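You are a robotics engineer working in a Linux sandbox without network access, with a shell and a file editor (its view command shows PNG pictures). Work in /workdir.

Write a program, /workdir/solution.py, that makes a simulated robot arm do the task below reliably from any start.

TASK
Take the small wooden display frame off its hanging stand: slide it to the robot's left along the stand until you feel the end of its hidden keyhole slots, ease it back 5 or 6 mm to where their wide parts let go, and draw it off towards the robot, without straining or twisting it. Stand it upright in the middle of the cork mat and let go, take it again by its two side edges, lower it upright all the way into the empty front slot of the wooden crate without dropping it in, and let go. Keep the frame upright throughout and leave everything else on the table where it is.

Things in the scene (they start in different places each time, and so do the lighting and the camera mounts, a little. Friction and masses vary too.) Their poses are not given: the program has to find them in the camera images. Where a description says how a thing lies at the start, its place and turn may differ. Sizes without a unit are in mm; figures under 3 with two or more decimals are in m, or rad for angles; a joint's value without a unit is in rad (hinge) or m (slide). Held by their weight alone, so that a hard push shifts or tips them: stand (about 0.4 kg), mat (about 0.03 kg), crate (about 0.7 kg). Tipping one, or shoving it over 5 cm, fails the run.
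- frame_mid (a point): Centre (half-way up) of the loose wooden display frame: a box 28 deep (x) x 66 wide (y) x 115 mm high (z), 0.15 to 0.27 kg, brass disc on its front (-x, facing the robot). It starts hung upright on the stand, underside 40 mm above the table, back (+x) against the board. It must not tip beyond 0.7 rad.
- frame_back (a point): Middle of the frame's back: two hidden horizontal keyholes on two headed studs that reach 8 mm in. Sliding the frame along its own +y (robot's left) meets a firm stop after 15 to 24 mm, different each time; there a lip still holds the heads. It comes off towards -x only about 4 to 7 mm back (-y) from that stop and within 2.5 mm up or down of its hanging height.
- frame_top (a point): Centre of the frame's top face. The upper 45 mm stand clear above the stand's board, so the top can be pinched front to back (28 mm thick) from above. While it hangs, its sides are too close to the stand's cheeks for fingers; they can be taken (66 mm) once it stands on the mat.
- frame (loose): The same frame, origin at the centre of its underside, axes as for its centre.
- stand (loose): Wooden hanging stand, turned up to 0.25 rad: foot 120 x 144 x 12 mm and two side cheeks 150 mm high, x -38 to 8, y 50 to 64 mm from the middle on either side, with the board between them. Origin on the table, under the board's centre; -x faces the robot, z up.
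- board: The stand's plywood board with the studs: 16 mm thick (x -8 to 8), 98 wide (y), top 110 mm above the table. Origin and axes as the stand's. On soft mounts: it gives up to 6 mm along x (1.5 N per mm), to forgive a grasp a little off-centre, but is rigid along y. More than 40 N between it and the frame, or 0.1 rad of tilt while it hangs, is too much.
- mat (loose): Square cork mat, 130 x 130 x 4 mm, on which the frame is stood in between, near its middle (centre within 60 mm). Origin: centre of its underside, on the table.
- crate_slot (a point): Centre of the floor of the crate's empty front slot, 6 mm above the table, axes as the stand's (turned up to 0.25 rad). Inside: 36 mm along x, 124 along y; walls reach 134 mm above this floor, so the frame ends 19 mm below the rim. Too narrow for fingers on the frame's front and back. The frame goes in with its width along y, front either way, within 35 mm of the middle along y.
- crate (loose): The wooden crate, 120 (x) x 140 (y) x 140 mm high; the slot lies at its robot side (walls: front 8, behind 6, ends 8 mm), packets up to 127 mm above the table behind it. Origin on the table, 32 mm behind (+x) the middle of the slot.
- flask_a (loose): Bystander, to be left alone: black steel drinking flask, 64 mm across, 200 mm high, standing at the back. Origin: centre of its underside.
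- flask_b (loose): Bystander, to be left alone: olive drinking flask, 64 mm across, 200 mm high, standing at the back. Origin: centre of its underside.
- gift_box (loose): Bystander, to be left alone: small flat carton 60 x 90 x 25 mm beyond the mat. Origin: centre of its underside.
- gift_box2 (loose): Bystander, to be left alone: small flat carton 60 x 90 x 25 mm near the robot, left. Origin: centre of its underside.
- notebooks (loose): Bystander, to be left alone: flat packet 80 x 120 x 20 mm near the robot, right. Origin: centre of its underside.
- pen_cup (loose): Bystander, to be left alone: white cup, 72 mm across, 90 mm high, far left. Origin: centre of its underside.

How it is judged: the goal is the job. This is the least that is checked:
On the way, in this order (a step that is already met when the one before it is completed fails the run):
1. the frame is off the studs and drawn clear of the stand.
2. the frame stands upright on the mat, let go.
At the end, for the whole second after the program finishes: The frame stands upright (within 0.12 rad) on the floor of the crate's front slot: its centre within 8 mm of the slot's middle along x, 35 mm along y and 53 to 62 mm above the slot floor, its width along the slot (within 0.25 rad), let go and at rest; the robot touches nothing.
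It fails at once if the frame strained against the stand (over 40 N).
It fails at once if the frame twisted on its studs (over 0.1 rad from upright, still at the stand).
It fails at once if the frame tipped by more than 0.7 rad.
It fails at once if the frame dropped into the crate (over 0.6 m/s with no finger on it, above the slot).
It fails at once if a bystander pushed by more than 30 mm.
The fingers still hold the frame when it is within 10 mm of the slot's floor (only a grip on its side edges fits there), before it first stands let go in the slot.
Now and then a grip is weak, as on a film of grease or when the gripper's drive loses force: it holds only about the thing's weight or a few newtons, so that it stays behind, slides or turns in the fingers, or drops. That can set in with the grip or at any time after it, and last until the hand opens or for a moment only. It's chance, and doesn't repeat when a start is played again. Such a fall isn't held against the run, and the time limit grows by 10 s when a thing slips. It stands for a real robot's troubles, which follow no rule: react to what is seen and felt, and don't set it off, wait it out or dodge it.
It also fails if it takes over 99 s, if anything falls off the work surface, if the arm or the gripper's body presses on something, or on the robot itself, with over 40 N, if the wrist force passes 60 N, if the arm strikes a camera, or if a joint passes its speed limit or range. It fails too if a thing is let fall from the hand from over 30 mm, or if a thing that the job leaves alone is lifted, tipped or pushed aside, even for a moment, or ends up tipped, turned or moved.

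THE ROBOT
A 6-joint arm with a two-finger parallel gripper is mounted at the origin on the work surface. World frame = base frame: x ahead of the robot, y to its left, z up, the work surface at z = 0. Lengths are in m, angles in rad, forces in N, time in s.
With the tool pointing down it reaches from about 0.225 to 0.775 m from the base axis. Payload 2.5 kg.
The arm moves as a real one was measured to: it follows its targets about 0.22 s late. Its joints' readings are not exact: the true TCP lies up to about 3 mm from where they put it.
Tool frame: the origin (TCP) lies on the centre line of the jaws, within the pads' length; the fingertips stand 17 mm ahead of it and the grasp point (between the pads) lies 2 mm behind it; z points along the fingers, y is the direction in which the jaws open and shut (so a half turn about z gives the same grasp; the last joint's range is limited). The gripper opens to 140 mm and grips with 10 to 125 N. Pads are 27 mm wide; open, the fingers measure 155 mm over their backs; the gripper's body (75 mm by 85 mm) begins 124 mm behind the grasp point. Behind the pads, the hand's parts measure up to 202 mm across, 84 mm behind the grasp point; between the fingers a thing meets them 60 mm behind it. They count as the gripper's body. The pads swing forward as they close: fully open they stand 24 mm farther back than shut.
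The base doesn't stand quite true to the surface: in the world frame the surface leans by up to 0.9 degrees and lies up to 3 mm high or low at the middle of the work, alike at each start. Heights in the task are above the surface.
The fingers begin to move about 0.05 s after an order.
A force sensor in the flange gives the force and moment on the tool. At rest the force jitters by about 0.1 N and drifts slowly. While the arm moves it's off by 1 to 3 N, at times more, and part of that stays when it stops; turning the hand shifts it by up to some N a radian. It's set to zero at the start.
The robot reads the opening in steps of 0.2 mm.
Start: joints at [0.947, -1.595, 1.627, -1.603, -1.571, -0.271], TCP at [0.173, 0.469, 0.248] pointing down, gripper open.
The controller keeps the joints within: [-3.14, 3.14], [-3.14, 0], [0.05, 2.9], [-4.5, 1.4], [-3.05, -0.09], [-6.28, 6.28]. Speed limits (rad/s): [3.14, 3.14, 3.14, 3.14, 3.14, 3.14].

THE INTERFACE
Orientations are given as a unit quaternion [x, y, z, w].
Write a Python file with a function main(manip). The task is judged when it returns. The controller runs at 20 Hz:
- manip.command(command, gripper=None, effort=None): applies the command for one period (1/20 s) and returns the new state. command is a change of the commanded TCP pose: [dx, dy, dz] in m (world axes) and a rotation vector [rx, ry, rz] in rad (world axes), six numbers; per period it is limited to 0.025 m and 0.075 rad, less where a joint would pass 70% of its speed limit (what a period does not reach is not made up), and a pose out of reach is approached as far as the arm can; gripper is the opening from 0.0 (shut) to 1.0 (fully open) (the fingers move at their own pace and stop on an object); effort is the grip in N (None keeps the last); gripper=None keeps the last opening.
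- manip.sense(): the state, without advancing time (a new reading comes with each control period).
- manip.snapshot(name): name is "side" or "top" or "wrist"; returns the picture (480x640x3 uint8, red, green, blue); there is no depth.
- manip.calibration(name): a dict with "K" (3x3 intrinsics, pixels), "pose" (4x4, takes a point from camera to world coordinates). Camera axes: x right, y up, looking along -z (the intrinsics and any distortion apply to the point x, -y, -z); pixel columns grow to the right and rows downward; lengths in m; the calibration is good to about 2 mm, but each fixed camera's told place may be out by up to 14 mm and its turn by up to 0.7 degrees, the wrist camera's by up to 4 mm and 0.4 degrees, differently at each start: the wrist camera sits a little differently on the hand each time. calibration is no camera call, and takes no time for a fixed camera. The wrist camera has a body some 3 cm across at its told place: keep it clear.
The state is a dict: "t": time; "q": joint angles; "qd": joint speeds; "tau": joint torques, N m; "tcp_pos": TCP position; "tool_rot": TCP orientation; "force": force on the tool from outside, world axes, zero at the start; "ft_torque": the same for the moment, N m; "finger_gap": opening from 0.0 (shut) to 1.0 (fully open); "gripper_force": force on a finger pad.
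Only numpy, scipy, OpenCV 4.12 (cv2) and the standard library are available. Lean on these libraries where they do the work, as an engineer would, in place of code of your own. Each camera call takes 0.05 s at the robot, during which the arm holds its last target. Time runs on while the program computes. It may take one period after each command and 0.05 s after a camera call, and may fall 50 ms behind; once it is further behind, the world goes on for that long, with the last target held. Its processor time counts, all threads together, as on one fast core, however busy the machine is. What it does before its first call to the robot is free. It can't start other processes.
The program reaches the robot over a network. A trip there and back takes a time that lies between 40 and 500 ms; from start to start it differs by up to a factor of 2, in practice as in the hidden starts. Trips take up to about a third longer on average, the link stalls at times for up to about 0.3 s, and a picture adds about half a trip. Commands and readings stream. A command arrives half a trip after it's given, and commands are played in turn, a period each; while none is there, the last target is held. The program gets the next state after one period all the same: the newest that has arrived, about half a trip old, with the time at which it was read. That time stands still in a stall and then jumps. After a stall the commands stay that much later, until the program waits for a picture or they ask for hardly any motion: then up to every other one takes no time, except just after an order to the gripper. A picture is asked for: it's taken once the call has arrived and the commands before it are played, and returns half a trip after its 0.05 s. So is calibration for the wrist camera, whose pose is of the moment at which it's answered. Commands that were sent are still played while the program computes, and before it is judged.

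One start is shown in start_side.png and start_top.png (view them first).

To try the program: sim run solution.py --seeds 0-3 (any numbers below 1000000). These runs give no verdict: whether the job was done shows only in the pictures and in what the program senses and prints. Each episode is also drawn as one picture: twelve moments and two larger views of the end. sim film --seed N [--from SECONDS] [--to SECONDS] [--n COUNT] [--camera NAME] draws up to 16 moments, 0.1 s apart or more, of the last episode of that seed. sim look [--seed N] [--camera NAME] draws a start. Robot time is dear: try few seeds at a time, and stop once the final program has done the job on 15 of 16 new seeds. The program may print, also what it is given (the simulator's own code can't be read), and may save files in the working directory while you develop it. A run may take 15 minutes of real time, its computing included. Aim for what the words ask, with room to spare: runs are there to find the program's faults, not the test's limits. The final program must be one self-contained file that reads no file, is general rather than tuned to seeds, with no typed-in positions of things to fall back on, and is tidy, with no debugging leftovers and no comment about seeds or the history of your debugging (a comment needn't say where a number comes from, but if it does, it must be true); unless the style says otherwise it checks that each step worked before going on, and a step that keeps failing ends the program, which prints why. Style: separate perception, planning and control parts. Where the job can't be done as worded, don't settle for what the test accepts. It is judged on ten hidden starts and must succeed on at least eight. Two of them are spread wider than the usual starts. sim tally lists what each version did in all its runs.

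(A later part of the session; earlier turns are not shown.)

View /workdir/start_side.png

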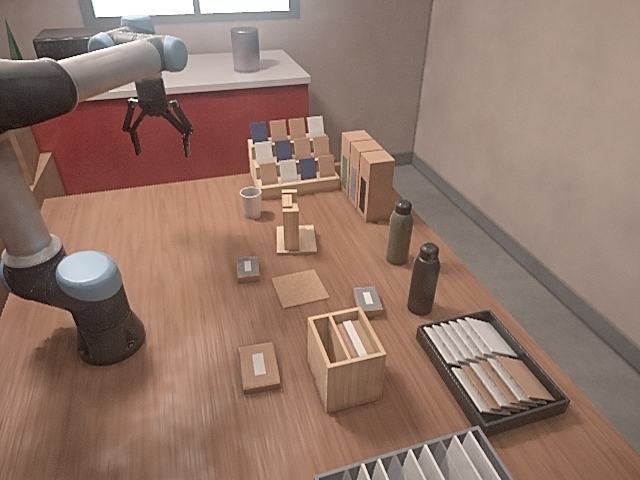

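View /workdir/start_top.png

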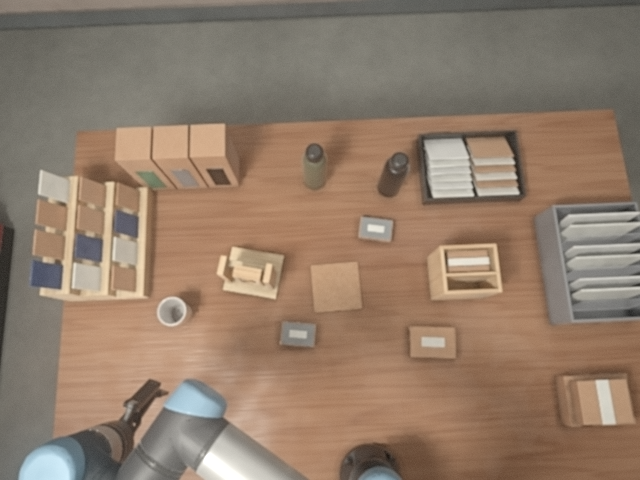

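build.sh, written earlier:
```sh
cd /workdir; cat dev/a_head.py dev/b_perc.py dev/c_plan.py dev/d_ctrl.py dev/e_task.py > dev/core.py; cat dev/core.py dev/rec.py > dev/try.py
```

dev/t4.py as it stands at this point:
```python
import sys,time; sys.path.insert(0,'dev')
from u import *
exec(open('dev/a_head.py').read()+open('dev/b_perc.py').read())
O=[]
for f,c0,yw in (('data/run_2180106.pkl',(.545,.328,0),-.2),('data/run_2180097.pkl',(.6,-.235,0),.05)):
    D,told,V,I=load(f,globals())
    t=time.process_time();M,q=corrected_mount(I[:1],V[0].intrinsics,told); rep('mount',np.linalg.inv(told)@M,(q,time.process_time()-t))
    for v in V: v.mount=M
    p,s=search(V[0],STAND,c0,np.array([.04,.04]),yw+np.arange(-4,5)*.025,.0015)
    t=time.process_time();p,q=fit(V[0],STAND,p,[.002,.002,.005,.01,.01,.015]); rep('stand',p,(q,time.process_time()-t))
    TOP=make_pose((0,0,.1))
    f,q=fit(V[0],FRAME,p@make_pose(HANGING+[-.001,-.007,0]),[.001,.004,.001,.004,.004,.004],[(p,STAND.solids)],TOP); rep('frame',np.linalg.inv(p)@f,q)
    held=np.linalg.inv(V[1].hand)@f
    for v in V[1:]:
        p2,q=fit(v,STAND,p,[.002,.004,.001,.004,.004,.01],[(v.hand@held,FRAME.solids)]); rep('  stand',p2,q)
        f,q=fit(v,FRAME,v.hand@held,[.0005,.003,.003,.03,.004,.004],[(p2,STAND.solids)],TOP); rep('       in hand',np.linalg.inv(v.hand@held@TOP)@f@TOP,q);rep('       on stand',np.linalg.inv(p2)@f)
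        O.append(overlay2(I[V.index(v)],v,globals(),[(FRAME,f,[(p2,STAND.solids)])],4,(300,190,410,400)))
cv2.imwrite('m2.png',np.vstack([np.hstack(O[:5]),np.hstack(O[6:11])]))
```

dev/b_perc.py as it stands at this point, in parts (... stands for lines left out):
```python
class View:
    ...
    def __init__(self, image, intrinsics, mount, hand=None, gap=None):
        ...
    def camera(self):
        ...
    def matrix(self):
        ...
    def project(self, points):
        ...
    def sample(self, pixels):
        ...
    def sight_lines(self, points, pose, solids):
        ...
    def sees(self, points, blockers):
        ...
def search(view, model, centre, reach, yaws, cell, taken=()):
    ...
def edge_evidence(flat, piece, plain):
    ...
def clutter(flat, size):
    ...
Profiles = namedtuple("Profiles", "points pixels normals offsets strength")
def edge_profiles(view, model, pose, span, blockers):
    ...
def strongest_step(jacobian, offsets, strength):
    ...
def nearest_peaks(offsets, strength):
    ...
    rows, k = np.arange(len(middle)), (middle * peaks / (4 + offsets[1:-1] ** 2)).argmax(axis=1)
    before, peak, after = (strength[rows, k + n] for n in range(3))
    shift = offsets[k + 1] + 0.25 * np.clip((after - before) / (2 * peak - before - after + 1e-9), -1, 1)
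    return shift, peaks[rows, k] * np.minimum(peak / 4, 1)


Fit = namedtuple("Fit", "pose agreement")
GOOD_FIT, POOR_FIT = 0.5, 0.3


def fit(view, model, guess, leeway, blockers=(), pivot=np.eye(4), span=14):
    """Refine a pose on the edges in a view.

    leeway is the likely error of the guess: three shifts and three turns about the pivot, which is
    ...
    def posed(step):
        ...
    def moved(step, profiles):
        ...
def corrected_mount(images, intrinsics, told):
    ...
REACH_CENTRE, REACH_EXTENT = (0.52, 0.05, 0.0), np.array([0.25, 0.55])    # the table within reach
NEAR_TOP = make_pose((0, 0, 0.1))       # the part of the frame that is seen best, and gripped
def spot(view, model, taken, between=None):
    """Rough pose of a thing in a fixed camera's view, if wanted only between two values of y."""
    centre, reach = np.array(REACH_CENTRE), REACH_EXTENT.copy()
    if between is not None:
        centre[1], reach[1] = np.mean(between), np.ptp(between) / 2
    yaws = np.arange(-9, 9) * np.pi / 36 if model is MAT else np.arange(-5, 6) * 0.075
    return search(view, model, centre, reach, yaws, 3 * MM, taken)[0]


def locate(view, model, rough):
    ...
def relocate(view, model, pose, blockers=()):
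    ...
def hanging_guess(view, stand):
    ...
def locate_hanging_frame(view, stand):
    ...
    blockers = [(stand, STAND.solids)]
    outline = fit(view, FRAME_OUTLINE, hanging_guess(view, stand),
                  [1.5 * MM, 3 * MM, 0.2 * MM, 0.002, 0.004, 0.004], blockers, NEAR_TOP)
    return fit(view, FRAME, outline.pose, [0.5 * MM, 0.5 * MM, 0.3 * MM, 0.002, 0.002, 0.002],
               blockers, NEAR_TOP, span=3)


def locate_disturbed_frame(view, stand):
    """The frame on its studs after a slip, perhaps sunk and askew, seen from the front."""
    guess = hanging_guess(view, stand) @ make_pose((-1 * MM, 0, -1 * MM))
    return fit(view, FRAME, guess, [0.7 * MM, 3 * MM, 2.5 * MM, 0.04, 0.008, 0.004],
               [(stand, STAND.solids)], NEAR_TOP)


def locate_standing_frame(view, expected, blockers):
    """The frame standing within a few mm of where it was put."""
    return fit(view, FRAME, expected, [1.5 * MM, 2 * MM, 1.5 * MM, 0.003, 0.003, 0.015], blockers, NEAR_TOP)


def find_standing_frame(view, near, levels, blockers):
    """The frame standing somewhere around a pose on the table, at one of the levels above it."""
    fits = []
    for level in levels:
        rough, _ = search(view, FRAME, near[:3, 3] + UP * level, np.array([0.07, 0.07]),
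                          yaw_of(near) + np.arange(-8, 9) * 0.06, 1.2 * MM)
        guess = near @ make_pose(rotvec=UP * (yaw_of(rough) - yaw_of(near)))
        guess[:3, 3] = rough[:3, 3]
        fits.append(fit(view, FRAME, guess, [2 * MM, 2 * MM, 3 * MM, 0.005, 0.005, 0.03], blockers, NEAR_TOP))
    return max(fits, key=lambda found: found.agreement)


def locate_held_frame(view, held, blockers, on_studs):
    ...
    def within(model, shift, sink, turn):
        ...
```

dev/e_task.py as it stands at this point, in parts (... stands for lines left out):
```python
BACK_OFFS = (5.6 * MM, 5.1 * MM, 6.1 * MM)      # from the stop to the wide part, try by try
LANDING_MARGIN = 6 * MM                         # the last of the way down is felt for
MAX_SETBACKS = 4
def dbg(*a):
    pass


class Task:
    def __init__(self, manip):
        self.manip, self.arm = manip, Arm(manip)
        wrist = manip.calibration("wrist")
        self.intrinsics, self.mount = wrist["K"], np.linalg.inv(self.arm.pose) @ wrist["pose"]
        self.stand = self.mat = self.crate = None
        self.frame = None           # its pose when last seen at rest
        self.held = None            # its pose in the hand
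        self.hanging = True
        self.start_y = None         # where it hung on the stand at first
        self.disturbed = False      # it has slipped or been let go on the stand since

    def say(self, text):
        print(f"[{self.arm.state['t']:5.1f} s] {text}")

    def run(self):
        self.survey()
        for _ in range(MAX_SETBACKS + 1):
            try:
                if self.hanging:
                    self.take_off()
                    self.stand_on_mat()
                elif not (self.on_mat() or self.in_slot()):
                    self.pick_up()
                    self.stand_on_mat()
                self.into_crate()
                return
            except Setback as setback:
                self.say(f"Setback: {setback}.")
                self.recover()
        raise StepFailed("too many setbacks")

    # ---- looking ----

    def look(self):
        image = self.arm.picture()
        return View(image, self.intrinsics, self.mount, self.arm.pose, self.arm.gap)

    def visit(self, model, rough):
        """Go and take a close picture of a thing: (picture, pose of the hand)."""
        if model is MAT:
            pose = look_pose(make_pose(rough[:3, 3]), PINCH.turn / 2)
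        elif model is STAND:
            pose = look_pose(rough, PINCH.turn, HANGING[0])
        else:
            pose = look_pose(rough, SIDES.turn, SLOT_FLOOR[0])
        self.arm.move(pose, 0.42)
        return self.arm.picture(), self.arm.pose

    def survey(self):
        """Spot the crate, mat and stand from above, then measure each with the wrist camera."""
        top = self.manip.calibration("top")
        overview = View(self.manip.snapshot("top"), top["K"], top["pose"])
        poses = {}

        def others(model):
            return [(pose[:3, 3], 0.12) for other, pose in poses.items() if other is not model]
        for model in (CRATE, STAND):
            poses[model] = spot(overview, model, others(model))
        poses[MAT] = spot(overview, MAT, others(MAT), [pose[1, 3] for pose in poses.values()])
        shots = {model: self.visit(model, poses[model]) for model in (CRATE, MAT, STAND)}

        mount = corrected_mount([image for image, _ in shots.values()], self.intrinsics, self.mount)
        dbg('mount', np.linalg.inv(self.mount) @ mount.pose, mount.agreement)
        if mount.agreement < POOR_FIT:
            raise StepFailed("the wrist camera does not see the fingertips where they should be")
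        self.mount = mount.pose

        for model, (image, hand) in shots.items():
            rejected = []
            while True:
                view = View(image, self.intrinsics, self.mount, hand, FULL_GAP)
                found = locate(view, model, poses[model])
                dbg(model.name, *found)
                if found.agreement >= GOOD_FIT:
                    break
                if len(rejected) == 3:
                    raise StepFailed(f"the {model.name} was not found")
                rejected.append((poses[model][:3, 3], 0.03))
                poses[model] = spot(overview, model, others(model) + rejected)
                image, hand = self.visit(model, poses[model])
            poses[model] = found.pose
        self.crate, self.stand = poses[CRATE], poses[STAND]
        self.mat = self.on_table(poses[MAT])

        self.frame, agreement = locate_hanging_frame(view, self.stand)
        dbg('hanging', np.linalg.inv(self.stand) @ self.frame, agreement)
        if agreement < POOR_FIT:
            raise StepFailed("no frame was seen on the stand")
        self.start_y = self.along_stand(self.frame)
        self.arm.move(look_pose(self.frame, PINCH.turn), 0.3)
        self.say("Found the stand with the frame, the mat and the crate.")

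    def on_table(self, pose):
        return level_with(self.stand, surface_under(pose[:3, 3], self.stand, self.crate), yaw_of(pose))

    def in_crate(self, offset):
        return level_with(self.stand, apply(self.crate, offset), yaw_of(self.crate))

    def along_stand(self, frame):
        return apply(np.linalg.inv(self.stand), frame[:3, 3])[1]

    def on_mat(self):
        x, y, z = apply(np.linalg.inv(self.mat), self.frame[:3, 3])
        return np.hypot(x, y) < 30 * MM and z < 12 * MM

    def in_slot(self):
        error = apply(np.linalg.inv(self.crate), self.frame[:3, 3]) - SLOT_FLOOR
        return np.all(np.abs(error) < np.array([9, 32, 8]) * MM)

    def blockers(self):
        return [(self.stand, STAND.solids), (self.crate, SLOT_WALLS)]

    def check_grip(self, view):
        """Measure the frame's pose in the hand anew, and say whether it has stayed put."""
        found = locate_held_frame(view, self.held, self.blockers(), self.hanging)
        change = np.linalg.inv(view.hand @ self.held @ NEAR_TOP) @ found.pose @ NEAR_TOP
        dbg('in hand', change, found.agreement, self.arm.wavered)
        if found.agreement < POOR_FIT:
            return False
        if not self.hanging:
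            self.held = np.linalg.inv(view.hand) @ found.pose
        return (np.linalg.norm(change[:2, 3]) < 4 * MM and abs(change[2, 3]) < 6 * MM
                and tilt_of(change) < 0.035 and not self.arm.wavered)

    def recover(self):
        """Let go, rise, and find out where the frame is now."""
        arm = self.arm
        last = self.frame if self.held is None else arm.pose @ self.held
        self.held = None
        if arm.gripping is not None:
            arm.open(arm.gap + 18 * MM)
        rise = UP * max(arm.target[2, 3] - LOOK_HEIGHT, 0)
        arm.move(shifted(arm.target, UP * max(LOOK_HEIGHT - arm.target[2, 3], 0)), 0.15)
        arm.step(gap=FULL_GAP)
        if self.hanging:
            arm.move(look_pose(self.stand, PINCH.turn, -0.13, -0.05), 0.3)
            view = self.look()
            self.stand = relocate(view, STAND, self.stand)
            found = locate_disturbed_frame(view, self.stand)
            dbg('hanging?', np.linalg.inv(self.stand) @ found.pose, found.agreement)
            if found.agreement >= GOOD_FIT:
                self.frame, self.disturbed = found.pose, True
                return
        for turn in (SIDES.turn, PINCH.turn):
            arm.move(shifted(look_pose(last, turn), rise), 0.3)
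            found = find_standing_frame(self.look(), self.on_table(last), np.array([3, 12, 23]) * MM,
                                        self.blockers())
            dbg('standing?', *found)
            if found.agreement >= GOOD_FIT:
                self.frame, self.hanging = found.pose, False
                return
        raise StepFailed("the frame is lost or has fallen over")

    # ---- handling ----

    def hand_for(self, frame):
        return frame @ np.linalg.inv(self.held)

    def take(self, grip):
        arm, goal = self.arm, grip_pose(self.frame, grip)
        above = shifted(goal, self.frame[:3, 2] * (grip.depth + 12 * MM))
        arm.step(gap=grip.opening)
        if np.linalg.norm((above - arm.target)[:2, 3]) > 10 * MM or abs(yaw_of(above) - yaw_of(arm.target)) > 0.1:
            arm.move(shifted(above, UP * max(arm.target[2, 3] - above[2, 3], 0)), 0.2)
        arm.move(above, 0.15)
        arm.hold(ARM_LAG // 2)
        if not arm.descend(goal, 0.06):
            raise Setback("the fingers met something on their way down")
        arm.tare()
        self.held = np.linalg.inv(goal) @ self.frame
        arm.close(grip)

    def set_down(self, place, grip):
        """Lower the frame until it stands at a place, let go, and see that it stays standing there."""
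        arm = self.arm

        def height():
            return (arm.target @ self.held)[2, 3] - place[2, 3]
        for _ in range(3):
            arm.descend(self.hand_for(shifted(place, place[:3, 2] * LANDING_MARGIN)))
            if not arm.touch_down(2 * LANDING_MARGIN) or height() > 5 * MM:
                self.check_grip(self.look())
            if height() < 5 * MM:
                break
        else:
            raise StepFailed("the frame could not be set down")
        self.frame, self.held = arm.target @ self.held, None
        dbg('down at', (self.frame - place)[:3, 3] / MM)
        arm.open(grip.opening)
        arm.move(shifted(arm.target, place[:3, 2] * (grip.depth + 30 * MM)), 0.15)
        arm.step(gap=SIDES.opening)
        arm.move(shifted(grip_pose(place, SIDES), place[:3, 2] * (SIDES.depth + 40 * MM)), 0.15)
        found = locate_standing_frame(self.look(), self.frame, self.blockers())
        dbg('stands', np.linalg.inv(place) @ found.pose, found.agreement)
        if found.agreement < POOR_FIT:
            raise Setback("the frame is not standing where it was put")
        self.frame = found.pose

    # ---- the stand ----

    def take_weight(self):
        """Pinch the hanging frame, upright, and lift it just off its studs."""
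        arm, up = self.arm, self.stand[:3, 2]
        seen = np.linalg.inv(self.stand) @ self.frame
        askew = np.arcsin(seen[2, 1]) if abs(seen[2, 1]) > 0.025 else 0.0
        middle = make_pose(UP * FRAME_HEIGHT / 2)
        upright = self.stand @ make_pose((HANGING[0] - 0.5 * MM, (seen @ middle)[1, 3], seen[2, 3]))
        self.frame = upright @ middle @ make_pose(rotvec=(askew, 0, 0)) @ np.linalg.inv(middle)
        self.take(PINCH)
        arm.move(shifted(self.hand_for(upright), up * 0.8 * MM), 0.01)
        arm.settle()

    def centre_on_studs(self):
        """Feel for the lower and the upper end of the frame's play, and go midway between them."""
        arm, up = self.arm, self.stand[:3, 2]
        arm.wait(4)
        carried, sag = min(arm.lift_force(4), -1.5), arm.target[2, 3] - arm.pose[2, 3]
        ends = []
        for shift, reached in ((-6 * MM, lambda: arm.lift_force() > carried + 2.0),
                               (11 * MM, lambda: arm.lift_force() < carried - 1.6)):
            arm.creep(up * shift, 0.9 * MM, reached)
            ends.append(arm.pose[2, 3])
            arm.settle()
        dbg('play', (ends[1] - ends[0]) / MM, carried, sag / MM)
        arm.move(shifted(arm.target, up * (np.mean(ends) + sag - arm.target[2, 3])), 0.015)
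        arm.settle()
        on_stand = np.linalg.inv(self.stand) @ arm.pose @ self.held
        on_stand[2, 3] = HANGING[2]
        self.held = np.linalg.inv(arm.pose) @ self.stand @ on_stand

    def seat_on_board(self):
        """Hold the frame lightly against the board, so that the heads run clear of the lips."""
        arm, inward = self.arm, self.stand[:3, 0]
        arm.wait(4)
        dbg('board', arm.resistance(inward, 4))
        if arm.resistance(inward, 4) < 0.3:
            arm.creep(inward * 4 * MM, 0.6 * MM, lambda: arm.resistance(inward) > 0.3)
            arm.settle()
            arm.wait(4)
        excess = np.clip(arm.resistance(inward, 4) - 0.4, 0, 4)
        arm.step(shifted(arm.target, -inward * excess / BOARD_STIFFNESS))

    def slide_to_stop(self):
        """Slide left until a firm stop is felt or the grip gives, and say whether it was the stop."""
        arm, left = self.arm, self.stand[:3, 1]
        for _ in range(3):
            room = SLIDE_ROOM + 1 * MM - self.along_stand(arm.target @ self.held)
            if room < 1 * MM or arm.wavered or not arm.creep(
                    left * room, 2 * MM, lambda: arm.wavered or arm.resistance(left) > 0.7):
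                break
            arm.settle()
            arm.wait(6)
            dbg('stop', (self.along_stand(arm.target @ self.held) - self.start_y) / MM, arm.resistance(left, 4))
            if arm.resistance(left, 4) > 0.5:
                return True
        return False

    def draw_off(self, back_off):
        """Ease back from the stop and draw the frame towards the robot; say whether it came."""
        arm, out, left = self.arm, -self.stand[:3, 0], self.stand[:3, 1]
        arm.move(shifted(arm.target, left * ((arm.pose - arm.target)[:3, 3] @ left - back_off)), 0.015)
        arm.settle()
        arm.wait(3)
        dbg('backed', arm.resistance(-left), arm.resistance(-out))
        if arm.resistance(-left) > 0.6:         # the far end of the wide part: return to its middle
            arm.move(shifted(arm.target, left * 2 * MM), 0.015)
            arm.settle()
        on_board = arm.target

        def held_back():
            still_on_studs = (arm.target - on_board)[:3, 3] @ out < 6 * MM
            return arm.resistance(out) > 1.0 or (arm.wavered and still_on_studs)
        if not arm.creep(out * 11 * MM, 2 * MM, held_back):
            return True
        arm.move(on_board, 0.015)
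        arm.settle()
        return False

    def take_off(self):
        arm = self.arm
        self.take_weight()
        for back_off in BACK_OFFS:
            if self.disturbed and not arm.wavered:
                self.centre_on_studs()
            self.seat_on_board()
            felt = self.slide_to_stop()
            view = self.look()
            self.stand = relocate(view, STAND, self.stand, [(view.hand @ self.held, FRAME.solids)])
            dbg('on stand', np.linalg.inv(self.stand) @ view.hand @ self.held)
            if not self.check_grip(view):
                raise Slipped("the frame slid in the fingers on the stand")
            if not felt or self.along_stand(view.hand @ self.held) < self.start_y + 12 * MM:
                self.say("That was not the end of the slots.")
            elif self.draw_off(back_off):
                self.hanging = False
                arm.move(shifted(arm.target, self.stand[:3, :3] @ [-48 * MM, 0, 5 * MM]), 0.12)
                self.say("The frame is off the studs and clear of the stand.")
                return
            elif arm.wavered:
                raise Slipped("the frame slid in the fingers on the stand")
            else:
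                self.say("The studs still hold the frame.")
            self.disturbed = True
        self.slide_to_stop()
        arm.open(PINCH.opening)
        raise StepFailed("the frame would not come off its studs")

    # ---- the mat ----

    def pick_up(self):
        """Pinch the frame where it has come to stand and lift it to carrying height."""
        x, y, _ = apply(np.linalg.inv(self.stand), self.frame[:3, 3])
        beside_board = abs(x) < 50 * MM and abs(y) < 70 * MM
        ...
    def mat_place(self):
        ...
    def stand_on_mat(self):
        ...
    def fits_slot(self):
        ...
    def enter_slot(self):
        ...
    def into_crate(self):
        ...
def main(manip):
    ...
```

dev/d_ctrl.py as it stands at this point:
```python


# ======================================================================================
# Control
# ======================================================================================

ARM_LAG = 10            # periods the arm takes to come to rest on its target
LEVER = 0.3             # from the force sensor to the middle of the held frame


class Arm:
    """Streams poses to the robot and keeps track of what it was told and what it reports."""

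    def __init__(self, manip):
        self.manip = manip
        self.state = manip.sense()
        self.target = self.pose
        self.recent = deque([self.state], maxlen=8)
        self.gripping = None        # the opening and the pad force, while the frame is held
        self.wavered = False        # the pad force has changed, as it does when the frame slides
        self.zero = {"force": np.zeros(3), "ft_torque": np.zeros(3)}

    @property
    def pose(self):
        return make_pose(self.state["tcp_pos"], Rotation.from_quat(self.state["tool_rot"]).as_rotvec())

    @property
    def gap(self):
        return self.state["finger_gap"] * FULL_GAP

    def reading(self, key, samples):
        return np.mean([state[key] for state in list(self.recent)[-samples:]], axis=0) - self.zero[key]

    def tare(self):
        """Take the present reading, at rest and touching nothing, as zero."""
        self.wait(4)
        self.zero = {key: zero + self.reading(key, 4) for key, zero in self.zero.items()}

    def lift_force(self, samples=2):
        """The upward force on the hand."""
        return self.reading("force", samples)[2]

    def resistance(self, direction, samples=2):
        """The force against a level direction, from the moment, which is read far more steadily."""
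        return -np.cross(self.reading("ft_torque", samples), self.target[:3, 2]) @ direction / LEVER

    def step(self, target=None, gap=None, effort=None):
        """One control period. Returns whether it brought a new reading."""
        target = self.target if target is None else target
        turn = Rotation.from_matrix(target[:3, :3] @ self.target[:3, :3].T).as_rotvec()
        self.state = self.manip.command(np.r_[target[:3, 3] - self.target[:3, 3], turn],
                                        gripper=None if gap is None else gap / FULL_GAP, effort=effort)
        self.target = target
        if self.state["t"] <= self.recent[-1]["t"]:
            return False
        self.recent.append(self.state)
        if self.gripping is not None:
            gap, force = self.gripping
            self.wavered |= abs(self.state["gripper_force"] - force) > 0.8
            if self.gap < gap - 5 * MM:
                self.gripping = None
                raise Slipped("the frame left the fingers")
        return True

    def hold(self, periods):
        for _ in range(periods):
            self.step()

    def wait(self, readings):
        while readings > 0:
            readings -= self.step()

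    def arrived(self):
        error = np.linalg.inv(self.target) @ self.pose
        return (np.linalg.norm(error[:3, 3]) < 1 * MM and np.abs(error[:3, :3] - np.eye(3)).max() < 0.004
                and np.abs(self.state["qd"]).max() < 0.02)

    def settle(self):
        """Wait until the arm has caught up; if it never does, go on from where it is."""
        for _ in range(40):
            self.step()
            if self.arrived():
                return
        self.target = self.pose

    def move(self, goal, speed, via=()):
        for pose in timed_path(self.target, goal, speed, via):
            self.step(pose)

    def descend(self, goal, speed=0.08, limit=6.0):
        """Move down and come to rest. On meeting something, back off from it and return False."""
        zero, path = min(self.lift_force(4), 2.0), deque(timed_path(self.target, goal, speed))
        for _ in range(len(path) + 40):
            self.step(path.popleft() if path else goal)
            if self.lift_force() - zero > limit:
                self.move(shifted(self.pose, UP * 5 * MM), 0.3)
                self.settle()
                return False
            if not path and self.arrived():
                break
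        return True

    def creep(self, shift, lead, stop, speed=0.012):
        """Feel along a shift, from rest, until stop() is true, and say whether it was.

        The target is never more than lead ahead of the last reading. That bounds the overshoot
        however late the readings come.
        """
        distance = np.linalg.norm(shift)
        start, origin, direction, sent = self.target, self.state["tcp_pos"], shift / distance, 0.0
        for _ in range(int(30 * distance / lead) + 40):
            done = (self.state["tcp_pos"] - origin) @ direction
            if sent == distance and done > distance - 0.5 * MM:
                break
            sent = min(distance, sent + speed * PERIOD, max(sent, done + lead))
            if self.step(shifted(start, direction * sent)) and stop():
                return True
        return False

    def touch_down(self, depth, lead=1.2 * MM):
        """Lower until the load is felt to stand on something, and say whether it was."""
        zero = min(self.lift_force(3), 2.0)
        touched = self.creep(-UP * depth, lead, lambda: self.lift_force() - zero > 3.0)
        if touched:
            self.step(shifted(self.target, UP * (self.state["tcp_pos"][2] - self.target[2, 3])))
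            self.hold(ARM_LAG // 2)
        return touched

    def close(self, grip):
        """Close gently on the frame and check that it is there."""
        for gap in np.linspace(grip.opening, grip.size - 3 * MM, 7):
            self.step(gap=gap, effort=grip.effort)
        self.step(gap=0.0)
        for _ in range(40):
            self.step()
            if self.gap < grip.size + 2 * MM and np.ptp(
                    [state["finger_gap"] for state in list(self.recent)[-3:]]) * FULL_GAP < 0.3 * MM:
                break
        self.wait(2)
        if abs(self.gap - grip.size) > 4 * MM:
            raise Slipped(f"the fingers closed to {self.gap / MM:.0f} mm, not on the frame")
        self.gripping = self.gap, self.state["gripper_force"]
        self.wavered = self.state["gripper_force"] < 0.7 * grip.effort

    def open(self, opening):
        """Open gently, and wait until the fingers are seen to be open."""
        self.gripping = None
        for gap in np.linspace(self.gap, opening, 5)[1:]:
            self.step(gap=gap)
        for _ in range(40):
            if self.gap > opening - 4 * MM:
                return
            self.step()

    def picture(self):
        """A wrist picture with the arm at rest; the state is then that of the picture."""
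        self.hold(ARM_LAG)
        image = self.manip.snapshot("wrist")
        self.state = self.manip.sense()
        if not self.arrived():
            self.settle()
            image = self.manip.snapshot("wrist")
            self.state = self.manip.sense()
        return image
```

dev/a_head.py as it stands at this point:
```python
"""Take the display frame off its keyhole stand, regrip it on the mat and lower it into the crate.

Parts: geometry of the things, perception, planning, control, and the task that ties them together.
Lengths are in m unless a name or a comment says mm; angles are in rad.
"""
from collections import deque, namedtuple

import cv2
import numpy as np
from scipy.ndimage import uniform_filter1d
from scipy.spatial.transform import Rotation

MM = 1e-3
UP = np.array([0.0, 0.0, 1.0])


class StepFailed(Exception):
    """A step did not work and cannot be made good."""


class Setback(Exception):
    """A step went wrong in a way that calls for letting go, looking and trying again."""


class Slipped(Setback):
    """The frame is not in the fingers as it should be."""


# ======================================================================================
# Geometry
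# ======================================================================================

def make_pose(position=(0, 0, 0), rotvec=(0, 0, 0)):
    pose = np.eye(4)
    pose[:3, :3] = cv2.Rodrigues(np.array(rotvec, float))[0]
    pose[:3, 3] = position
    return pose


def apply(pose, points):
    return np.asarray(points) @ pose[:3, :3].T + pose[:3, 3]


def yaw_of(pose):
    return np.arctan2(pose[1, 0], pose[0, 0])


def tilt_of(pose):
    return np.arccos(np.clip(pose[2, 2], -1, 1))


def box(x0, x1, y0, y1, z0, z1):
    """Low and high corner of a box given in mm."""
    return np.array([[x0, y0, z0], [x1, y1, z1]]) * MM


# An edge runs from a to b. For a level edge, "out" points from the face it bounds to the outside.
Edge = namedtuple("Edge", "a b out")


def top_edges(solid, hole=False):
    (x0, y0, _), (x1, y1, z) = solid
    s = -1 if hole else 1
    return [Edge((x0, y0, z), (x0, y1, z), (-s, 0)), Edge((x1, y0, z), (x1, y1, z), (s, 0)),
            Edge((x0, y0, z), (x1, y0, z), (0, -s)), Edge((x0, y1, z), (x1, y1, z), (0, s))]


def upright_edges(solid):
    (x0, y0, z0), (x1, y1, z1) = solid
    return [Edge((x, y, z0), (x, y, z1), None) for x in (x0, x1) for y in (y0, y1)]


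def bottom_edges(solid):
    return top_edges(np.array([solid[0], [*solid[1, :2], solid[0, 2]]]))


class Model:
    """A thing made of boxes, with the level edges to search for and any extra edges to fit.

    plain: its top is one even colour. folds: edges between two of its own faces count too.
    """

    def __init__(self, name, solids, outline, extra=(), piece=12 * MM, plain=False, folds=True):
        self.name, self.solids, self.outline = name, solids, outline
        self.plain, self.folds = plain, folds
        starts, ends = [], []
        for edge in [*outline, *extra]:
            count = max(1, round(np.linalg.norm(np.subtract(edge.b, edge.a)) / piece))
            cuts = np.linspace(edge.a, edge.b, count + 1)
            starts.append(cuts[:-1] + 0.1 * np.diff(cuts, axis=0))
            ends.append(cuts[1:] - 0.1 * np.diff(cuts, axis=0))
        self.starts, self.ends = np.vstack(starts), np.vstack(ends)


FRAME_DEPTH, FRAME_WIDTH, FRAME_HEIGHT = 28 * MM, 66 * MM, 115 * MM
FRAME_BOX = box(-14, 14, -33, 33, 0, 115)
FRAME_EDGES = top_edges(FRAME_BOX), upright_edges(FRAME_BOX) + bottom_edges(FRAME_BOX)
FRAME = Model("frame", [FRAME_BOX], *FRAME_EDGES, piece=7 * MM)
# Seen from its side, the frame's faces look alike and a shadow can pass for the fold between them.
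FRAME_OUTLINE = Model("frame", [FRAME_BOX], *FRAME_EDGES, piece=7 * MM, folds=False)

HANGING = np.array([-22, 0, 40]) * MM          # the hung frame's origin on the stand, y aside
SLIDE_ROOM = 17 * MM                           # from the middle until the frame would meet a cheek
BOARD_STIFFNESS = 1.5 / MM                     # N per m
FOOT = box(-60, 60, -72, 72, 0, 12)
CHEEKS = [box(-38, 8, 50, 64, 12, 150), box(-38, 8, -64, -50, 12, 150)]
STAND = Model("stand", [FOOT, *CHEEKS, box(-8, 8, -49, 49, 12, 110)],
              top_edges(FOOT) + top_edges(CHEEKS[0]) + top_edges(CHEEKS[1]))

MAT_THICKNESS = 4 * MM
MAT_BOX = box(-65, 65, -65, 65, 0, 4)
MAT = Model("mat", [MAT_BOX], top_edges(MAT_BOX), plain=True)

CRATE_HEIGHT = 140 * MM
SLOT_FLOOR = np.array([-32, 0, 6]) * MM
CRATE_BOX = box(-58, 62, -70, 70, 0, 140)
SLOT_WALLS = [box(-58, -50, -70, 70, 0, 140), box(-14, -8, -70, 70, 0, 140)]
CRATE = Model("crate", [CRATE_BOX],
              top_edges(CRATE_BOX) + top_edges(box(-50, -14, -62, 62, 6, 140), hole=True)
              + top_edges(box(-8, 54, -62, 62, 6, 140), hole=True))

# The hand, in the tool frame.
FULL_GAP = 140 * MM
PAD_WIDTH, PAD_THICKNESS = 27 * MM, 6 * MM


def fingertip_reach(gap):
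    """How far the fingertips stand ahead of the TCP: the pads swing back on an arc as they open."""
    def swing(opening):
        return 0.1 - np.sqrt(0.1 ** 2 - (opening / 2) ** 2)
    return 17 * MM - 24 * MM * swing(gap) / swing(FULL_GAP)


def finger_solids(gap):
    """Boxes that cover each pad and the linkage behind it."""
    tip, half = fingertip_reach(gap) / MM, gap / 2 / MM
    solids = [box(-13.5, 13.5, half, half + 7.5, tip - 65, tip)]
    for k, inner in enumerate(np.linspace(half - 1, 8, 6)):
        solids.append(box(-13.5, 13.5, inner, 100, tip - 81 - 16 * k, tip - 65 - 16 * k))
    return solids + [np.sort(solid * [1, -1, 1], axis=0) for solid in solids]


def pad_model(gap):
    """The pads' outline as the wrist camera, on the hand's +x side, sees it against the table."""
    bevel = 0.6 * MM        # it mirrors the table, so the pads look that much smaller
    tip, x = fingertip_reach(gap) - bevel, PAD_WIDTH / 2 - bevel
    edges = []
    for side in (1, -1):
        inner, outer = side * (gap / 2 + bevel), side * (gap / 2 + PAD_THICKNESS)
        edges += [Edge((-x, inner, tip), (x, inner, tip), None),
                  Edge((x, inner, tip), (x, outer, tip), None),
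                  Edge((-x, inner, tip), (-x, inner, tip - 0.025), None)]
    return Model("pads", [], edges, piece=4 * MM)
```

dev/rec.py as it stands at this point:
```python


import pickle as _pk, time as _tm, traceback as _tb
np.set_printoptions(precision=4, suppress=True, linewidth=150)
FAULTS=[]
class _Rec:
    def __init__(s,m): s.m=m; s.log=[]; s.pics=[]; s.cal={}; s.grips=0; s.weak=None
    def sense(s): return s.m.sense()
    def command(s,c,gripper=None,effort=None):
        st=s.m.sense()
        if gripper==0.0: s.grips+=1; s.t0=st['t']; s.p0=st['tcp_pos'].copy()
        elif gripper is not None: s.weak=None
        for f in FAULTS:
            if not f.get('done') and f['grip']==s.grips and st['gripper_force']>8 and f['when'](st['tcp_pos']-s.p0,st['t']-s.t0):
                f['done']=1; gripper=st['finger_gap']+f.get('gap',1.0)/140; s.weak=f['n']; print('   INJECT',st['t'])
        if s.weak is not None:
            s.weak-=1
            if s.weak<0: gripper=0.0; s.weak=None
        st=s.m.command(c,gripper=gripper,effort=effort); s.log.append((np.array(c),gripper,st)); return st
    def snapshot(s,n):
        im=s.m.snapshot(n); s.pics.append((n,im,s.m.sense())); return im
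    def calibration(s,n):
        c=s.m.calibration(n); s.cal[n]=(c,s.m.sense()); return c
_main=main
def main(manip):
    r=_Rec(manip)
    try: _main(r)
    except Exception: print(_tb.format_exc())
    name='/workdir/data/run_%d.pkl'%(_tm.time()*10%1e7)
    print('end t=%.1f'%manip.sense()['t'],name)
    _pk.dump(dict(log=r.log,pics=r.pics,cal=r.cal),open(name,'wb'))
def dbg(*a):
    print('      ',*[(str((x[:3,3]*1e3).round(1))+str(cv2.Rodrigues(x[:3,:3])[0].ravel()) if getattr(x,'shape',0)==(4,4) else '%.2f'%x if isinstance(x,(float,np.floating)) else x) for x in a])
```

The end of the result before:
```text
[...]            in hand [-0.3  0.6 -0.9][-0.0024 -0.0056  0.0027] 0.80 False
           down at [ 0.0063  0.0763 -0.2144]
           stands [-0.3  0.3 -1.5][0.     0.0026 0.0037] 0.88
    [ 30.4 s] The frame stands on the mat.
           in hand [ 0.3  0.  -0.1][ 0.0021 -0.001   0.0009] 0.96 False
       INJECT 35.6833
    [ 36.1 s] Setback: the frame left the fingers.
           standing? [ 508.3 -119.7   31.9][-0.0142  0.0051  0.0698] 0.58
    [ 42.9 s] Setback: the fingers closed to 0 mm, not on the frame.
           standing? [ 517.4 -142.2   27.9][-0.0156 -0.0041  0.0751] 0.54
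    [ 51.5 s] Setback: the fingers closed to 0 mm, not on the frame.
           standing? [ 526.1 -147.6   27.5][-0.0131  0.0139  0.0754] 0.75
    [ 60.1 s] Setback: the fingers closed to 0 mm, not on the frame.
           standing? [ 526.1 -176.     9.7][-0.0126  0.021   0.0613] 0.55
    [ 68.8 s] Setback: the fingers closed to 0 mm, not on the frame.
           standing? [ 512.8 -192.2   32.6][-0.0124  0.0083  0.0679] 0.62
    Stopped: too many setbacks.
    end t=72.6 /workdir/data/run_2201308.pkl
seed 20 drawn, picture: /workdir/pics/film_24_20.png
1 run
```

```bash
cd /workdir; python3 - <<'E'
import pickle,cv2,numpy as np
A=[p[1] for p in pickle.load(open('data/run_2200218.pkl','rb'))['pics']]
B=[p[1] for p in pickle.load(open('data/run_2201308.pkl','rb'))['pics']]
cv2.imwrite('m.png',np.vstack([np.hstack([A[4],A[5],A[6]]),np.hstack([B[7],B[8],B[9]])])[...,::-1])
E
sim film --seed 18 --from 22.5 --to 23.6 --n 12 --camera side
```

View /workdir/m.png

View /workdir/pics/part_4_18.png

```text
picture: /workdir/pics/part_4_18.png
```

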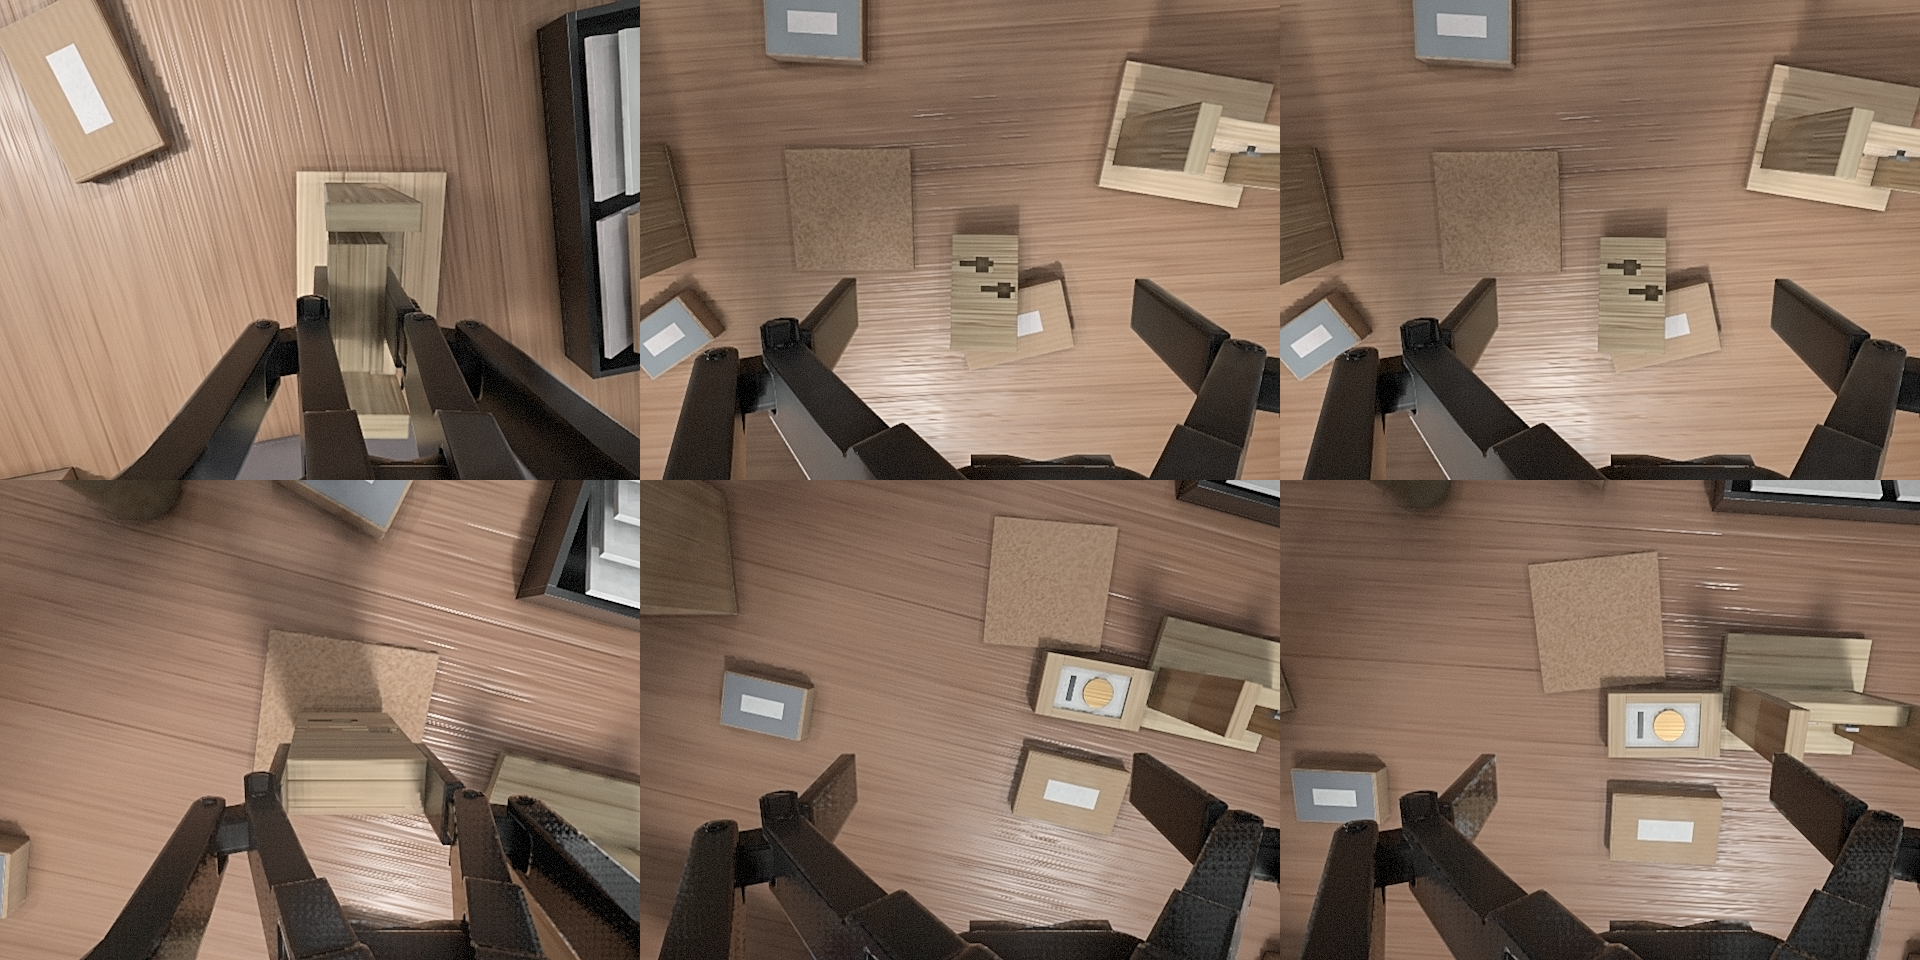

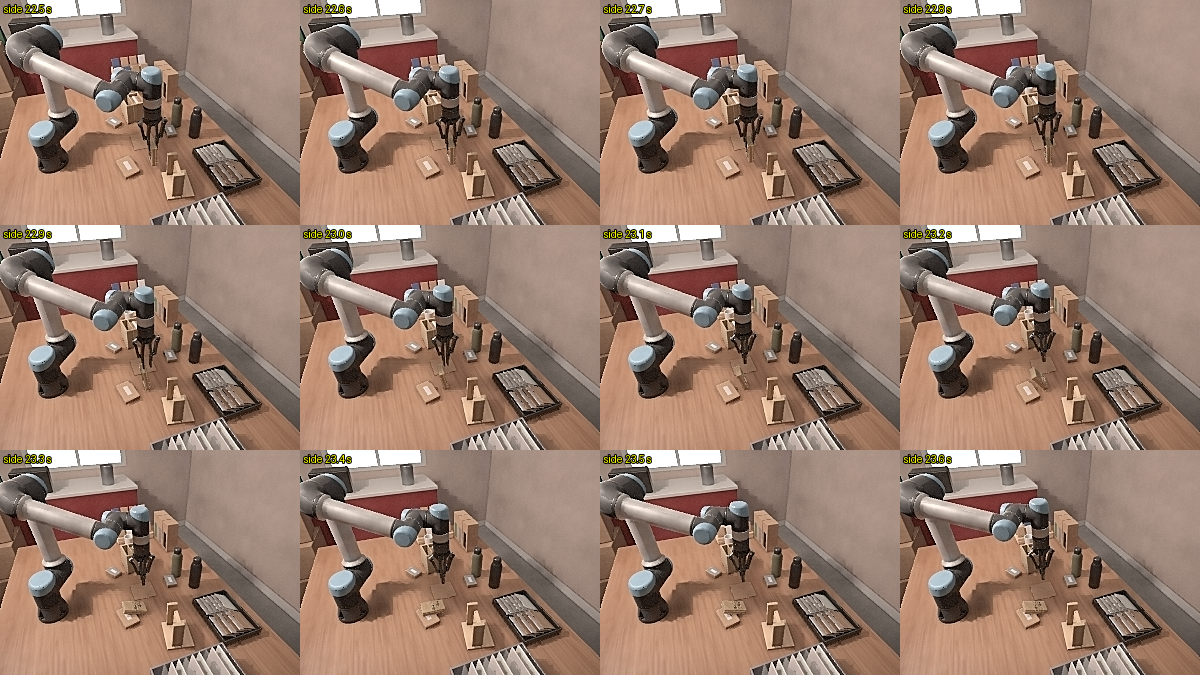

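```bash
cd /workdir; python3 - <<'E'
def sub(s,a,b):
    assert a in s,a
    return s.replace(a,b)
s=open('dev/b_perc.py').read()
s=s[:s.index("def find_standing_frame")]+'''def find_standing_frame(view, second_view, near, blockers):
    """The frame standing around a pose on the table, be it on the mat, the stand's foot or a carton.

    Flat things can look like its top in one view, so it has to be at the same place in a second.
    """
    fits = []
    for level in np.array([3, 12, 23]) * MM:
        rough, _ = search(view, FRAME, near[:3, 3] + UP * level, np.array([0.05, 0.05]),
                          yaw_of(near) + np.arange(-6, 7) * 0.06, 1.2 * MM)
        guess = near @ make_pose(rotvec=UP * (yaw_of(rough) - yaw_of(near)))
        guess[:3, 3] = rough[:3, 3]
        first = fit(view, FRAME, guess, [2 * MM, 2 * MM, 3 * MM, 0.005, 0.005, 0.03], blockers, NEAR_TOP)
        second = fit(second_view, FRAME, first.pose, [0.5 * MM, 0.5 * MM, 1 * MM, 0.002, 0.002, 0.01],
                     blockers, NEAR_TOP, span=3)
        fits.append(Fit(second.pose, min(first.agreement, second.agreement)))
    return max(fits, key=lambda found: found.agreement)


def locate_held_frame(view, held, blockers, slip_felt):
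    """The frame between the pads, which let it slide along them and turn about the jaws' axis."""
    jaws = np.abs(held[1, :3]) > 0.7

    def within(shift, turn):
        leeway = np.r_[np.where(jaws, 0.7 * MM, [shift, shift, 9 * MM]), np.where(jaws, turn, 0.004)]
        return fit(view, FRAME, view.hand @ held, leeway, blockers, NEAR_TOP, span=34)
    upright = within(2 * MM, 0.01)
    if upright.agreement > (0.65 if slip_felt else 0.4):
        return upright
    turned = within(6 * MM, 0.08)
    return turned if turned.agreement > upright.agreement + 0.15 else upright
'''
s=sub(s,"np.arange(-5, 6) * 0.075","np.arange(-6, 7) * 0.075")
s=sub(s,"GOOD_FIT, POOR_FIT = 0.5, 0.3","GOOD_FIT, POOR_FIT = 0.45, 0.3")
open('dev/b_perc.py','w').write(s)

s=open('dev/e_task.py').read()
s=sub(s,"self.blockers(), self.hanging)","self.blockers(), self.arm.wavered)")
s=sub(s,'''        if not self.hanging:
            self.held =''','''        self.held =''')
s=sub(s,'''        if agreement < POOR_FIT:
            raise StepFailed("no frame was seen on the stand")
''','''        if agreement < POOR_FIT and not self.look_at_stand():
            raise StepFailed("no frame was seen on the stand")
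''')
a=s.index("    def recover");b=s.index("    # ---- handling")
s=s[:a]+'''    def look_at_stand(self):
        """Look at the stand from the front, and say whether the frame hangs there."""
        self.arm.move(look_pose(self.stand, PINCH.turn, -0.13, -0.05), 0.3)
        view = self.look()
        self.stand = relocate(view, STAND, self.stand)
        self.frame, agreement = locate_hanging_frame_from_front(view, self.stand)
        dbg('hanging?', np.linalg.inv(self.stand) @ self.frame, agreement)
        return agreement >= GOOD_FIT

    def recover(self):
        """Let go, rise, and find out where the frame is now."""
        arm = self.arm
        last = self.frame if self.held is None else arm.pose @ self.held
        self.held, self.disturbed = None, True
        if arm.gripping is not None:
            arm.open(arm.gap + 18 * MM)
        higher = UP * max(arm.target[2, 3] - LOOK_HEIGHT, 0)
        arm.move(shifted(arm.target, UP * max(LOOK_HEIGHT - arm.target[2, 3], 0)), 0.15)
        arm.step(gap=FULL_GAP)
        if self.hanging and self.look_at_stand():
            return
        views = []
        for ahead in (-0.055, 0.0):
            arm.move(shifted(look_pose(last, SIDES.turn, ahead), higher), 0.3)
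            views.append(self.look())
        found = find_standing_frame(*views[::-1], self.on_table(last), self.blockers())
        dbg('standing?', *found)
        if found.agreement < GOOD_FIT:
            raise StepFailed("the frame has fallen over or is lost")
        self.frame, self.hanging = found.pose, False

'''+s[b:]
a=s.index("    def take_off");b=s.index("    # ---- the mat")
s=s[:a]+'''    def take_off(self):
        arm = self.arm
        self.take_weight()
        for back_off in BACK_OFFS:
            if self.disturbed and not arm.wavered:
                self.centre_on_studs()
            self.seat_on_board()
            if not self.slide_to_stop():
                raise Setback("the grip gave while sliding" if arm.wavered else "no stop was felt")
            view = self.look()
            self.stand = relocate(view, STAND, self.stand, [(view.hand @ self.held, FRAME.solids)])
            dbg('on stand', np.linalg.inv(self.stand) @ view.hand @ self.held)
            if self.along_stand(view.hand @ self.held) < self.start_y + 12 * MM:
                self.say("The frame sticks before the end of its slots.")
            elif not arm.wavered and self.draw_off(back_off):
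                self.hanging = False
                arm.move(shifted(arm.target, self.stand[:3, :3] @ [-48 * MM, 0, 5 * MM]), 0.12)
                self.say("The frame is off the studs.")
                return
            elif arm.wavered:
                raise Setback("the grip gave on the stand")
            else:
                self.say("The studs still hold the frame.")
            self.disturbed = True
        self.slide_to_stop()
        raise Setback("the frame would not come off its studs")

'''+s[b:]
s=sub(s,"            if arm.resistance(left, 4) > 0.5:","            if arm.resistance(left, 4) > 0.5 and not arm.wavered:")
s=s.replace("raise Slipped(","raise Setback(")
open('dev/e_task.py','w').write(s)
for f in ('dev/d_ctrl.py',):
    s=open(f).read().replace("raise Slipped(","raise Setback("); open(f,'w').write(s)
s=open('dev/a_head.py').read()
s=sub(s,'''

class Slipped(Setback):
    """The frame is not in the fingers as it should be."""
''','')
open('dev/a_head.py','w').write(s)
s=open('dev/b_perc.py').read()
s=sub(s,'''def locate_disturbed_frame(view, stand):
    """The frame on its studs after a slip, perhaps sunk and askew, seen from the front."""''','''def locate_hanging_frame_from_front(view, stand):
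    """The frame on its studs, where a slip may have left it sunk and askew."""''')
open('dev/b_perc.py','w').write(s)
s=open('dev/rec.py').read()
s=sub(s,"s.log.append((np.array(c),gripper,st)); return st","s.log.append((np.array(c),gripper,st)); s.q.append(st); s.q=s.q[-DELAY-1:]; return s.q[0]")
s=sub(s,"        im=s.m.snapshot(n); s.pics.append((n,im,s.m.sense())); return im","        for _ in range(DELAY): s.m.command(np.zeros(6))\n        im=s.m.snapshot(n); s.pics.append((n,im,s.m.sense())); s.q=[s.m.sense()]\n        for _ in range(DELAY//2): s.q.append(s.m.command(np.zeros(6)))\n        return im")
s=sub(s,"s.cal={};","s.cal={}; s.q=[];"); s=sub(s,"FAULTS=[]","FAULTS=[]; DELAY=0")
open('dev/rec.py','w').write(s)
E
sh dev/build.sh
cp dev/try.py dev/f2.py; echo "FAULTS=[dict(grip=2,when=lambda d,t:d[2]>.04,n=4),dict(grip=3,when=lambda d,t:np.hypot(*d[:2])>.1 and d[2]<.06,n=5)]" >> dev/f2.py
cp dev/try.py dev/f3.py; echo "DELAY=8" >> dev/f3.py
sim run dev/f2.py --seeds 21; sim run dev/f3.py --seeds 22
```

```text
seed 21: ran (75.27 s, 1.52 s of it while the program computed)
  peaks (forces smoothed over 0.04 s; joint_speed as a share of its limit): {'wrist_N': 29.77, 'joint_speed': 0.34}
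  printed:
           mount [-1.  -0.4 -1.3][-0.0008  0.0012  0.0002] 1.00
           crate [ 597.  -185.2    3.1][-0.0102 -0.0018 -0.1861] 0.98
           mat [489.5 140.8  -4.3][-0.0014 -0.0041 -0.0061] 1.00
           stand [606.6 370.7  -0.4][-0.0075 -0.003  -0.1958] 0.96
           hanging [-23.4 -14.1  40. ][ 0.0005 -0.0002  0.0013] 0.33
    [  8.8 s] Found the stand with the frame, the mat and the crate.
           board -0.04
           stop 25.84 1.94
           on stand [-22.2   9.8  40.4][-0.0014  0.0006  0.0002]
           backed 0.07 0.23
    [ 22.3 s] The frame is off the studs.
           in hand [-0.   1.9 -1.7][ 0.0001 -0.0087 -0.0001] 0.81 False
           down at [-0.0145  0.0432 -0.5554]
           stands [-0.1  0.4  0.2][-0.0001 -0.0001 -0.0023] 0.69
    [ 30.8 s] The frame stands on the mat.
           in hand [ 0.2  0.3 -0.2][-0.0003  0.0023 -0.0002] 0.58 False
       INJECT 35.175
    [ 35.6 s] Setback: the frame left the fingers.
           standing? [491.7 147.8   5.4][-0.007  -0.0023 -0.185 ] 0.74
           in hand [ 1.1  0.3 -0.5][-0.0008  0.0051  0.0004] 0.74 False
           in hand [-0.1  0.  -0.5][ 0.0002 -0.0037  0.0018] 0.79 False
       INJECT 49.8167
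           in hand [ -1.7   0.  -20.8][0.0009 0.0035 0.001 ] 0.70 True
           down at [-0.0145  0.0432  0.1762]
           stands [0.2 0.4 2.6][-0.      0.0006 -0.0006] 1.00
    [ 73.9 s] The frame stands in the crate's front slot.
    end t=73.9 /workdir/data/run_2203567.pkl
seed 21 drawn, picture: /workdir/pics/film_25_21.png
1 run
seed 22: ran (78.75 s, 1.06 s of it while the program computed)
  peaks (forces smoothed over 0.04 s; joint_speed as a share of its limit): {'wrist_N': 23.18, 'joint_speed': 0.48}
  printed:
           mount [-1.3  1.2  2.2][ 0.0004  0.0002 -0.0018] 1.00
           crate [565.4 205.1   0.9][-0.0066  0.0003  0.1777] 0.98
           mat [472.1  10.   -0.9][ 0.0006 -0.0034  0.0902] 1.00
           stand [ 572.  -319.6    7.7][-0.0099  0.001   0.0837] 0.73
           hanging [-23.1  -8.3  40. ][ 0.0008 -0.0028  0.0007] 0.88
    [  9.2 s] Found the stand with the frame, the mat and the crate.
           board 0.01
    [ 15.3 s] Setback: the grip gave while sliding.
           hanging? [-22.3  -8.7  40.8][-0.0017 -0.0041  0.0012] 0.87
           play 2.24 -1.50 0.65
           board -0.05
           stop 22.07 1.85
           on stand [-23.1  12.1  39.3][-0.0022 -0.0002 -0.0006]
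           backed 0.12 0.37
    [ 43.9 s] The frame is off the studs.
           in hand [ 0.2 -1.   0.7][ 0.003  -0.0133  0.0009] 1.00 False
           down at [ 0.0087  0.0443 -0.8716]
           stands [-0.2 -0.3 -0.3][-0.0002 -0.0001 -0.0009] 1.00
    [ 56.7 s] The frame stands on the mat.
           in hand [ 0.   0.3 -0.2][-0.0022 -0.0019 -0.0011] 0.96 False
           in hand [-0.  -0.1  0. ][-0.0017 -0.0041 -0.0004] 0.92 False
           down at [0.0087 0.0443 0.2354]
           stands [-0.6  0.3  0.7][-0.     -0.0002  0.0019] 0.98
    [ 77.3 s] The frame stands in the crate's front slot.
    end t=77.3 /workdir/data/run_2204594.pkl
seed 22 drawn, picture: /workdir/pics/film_26_22.png
1 run
```

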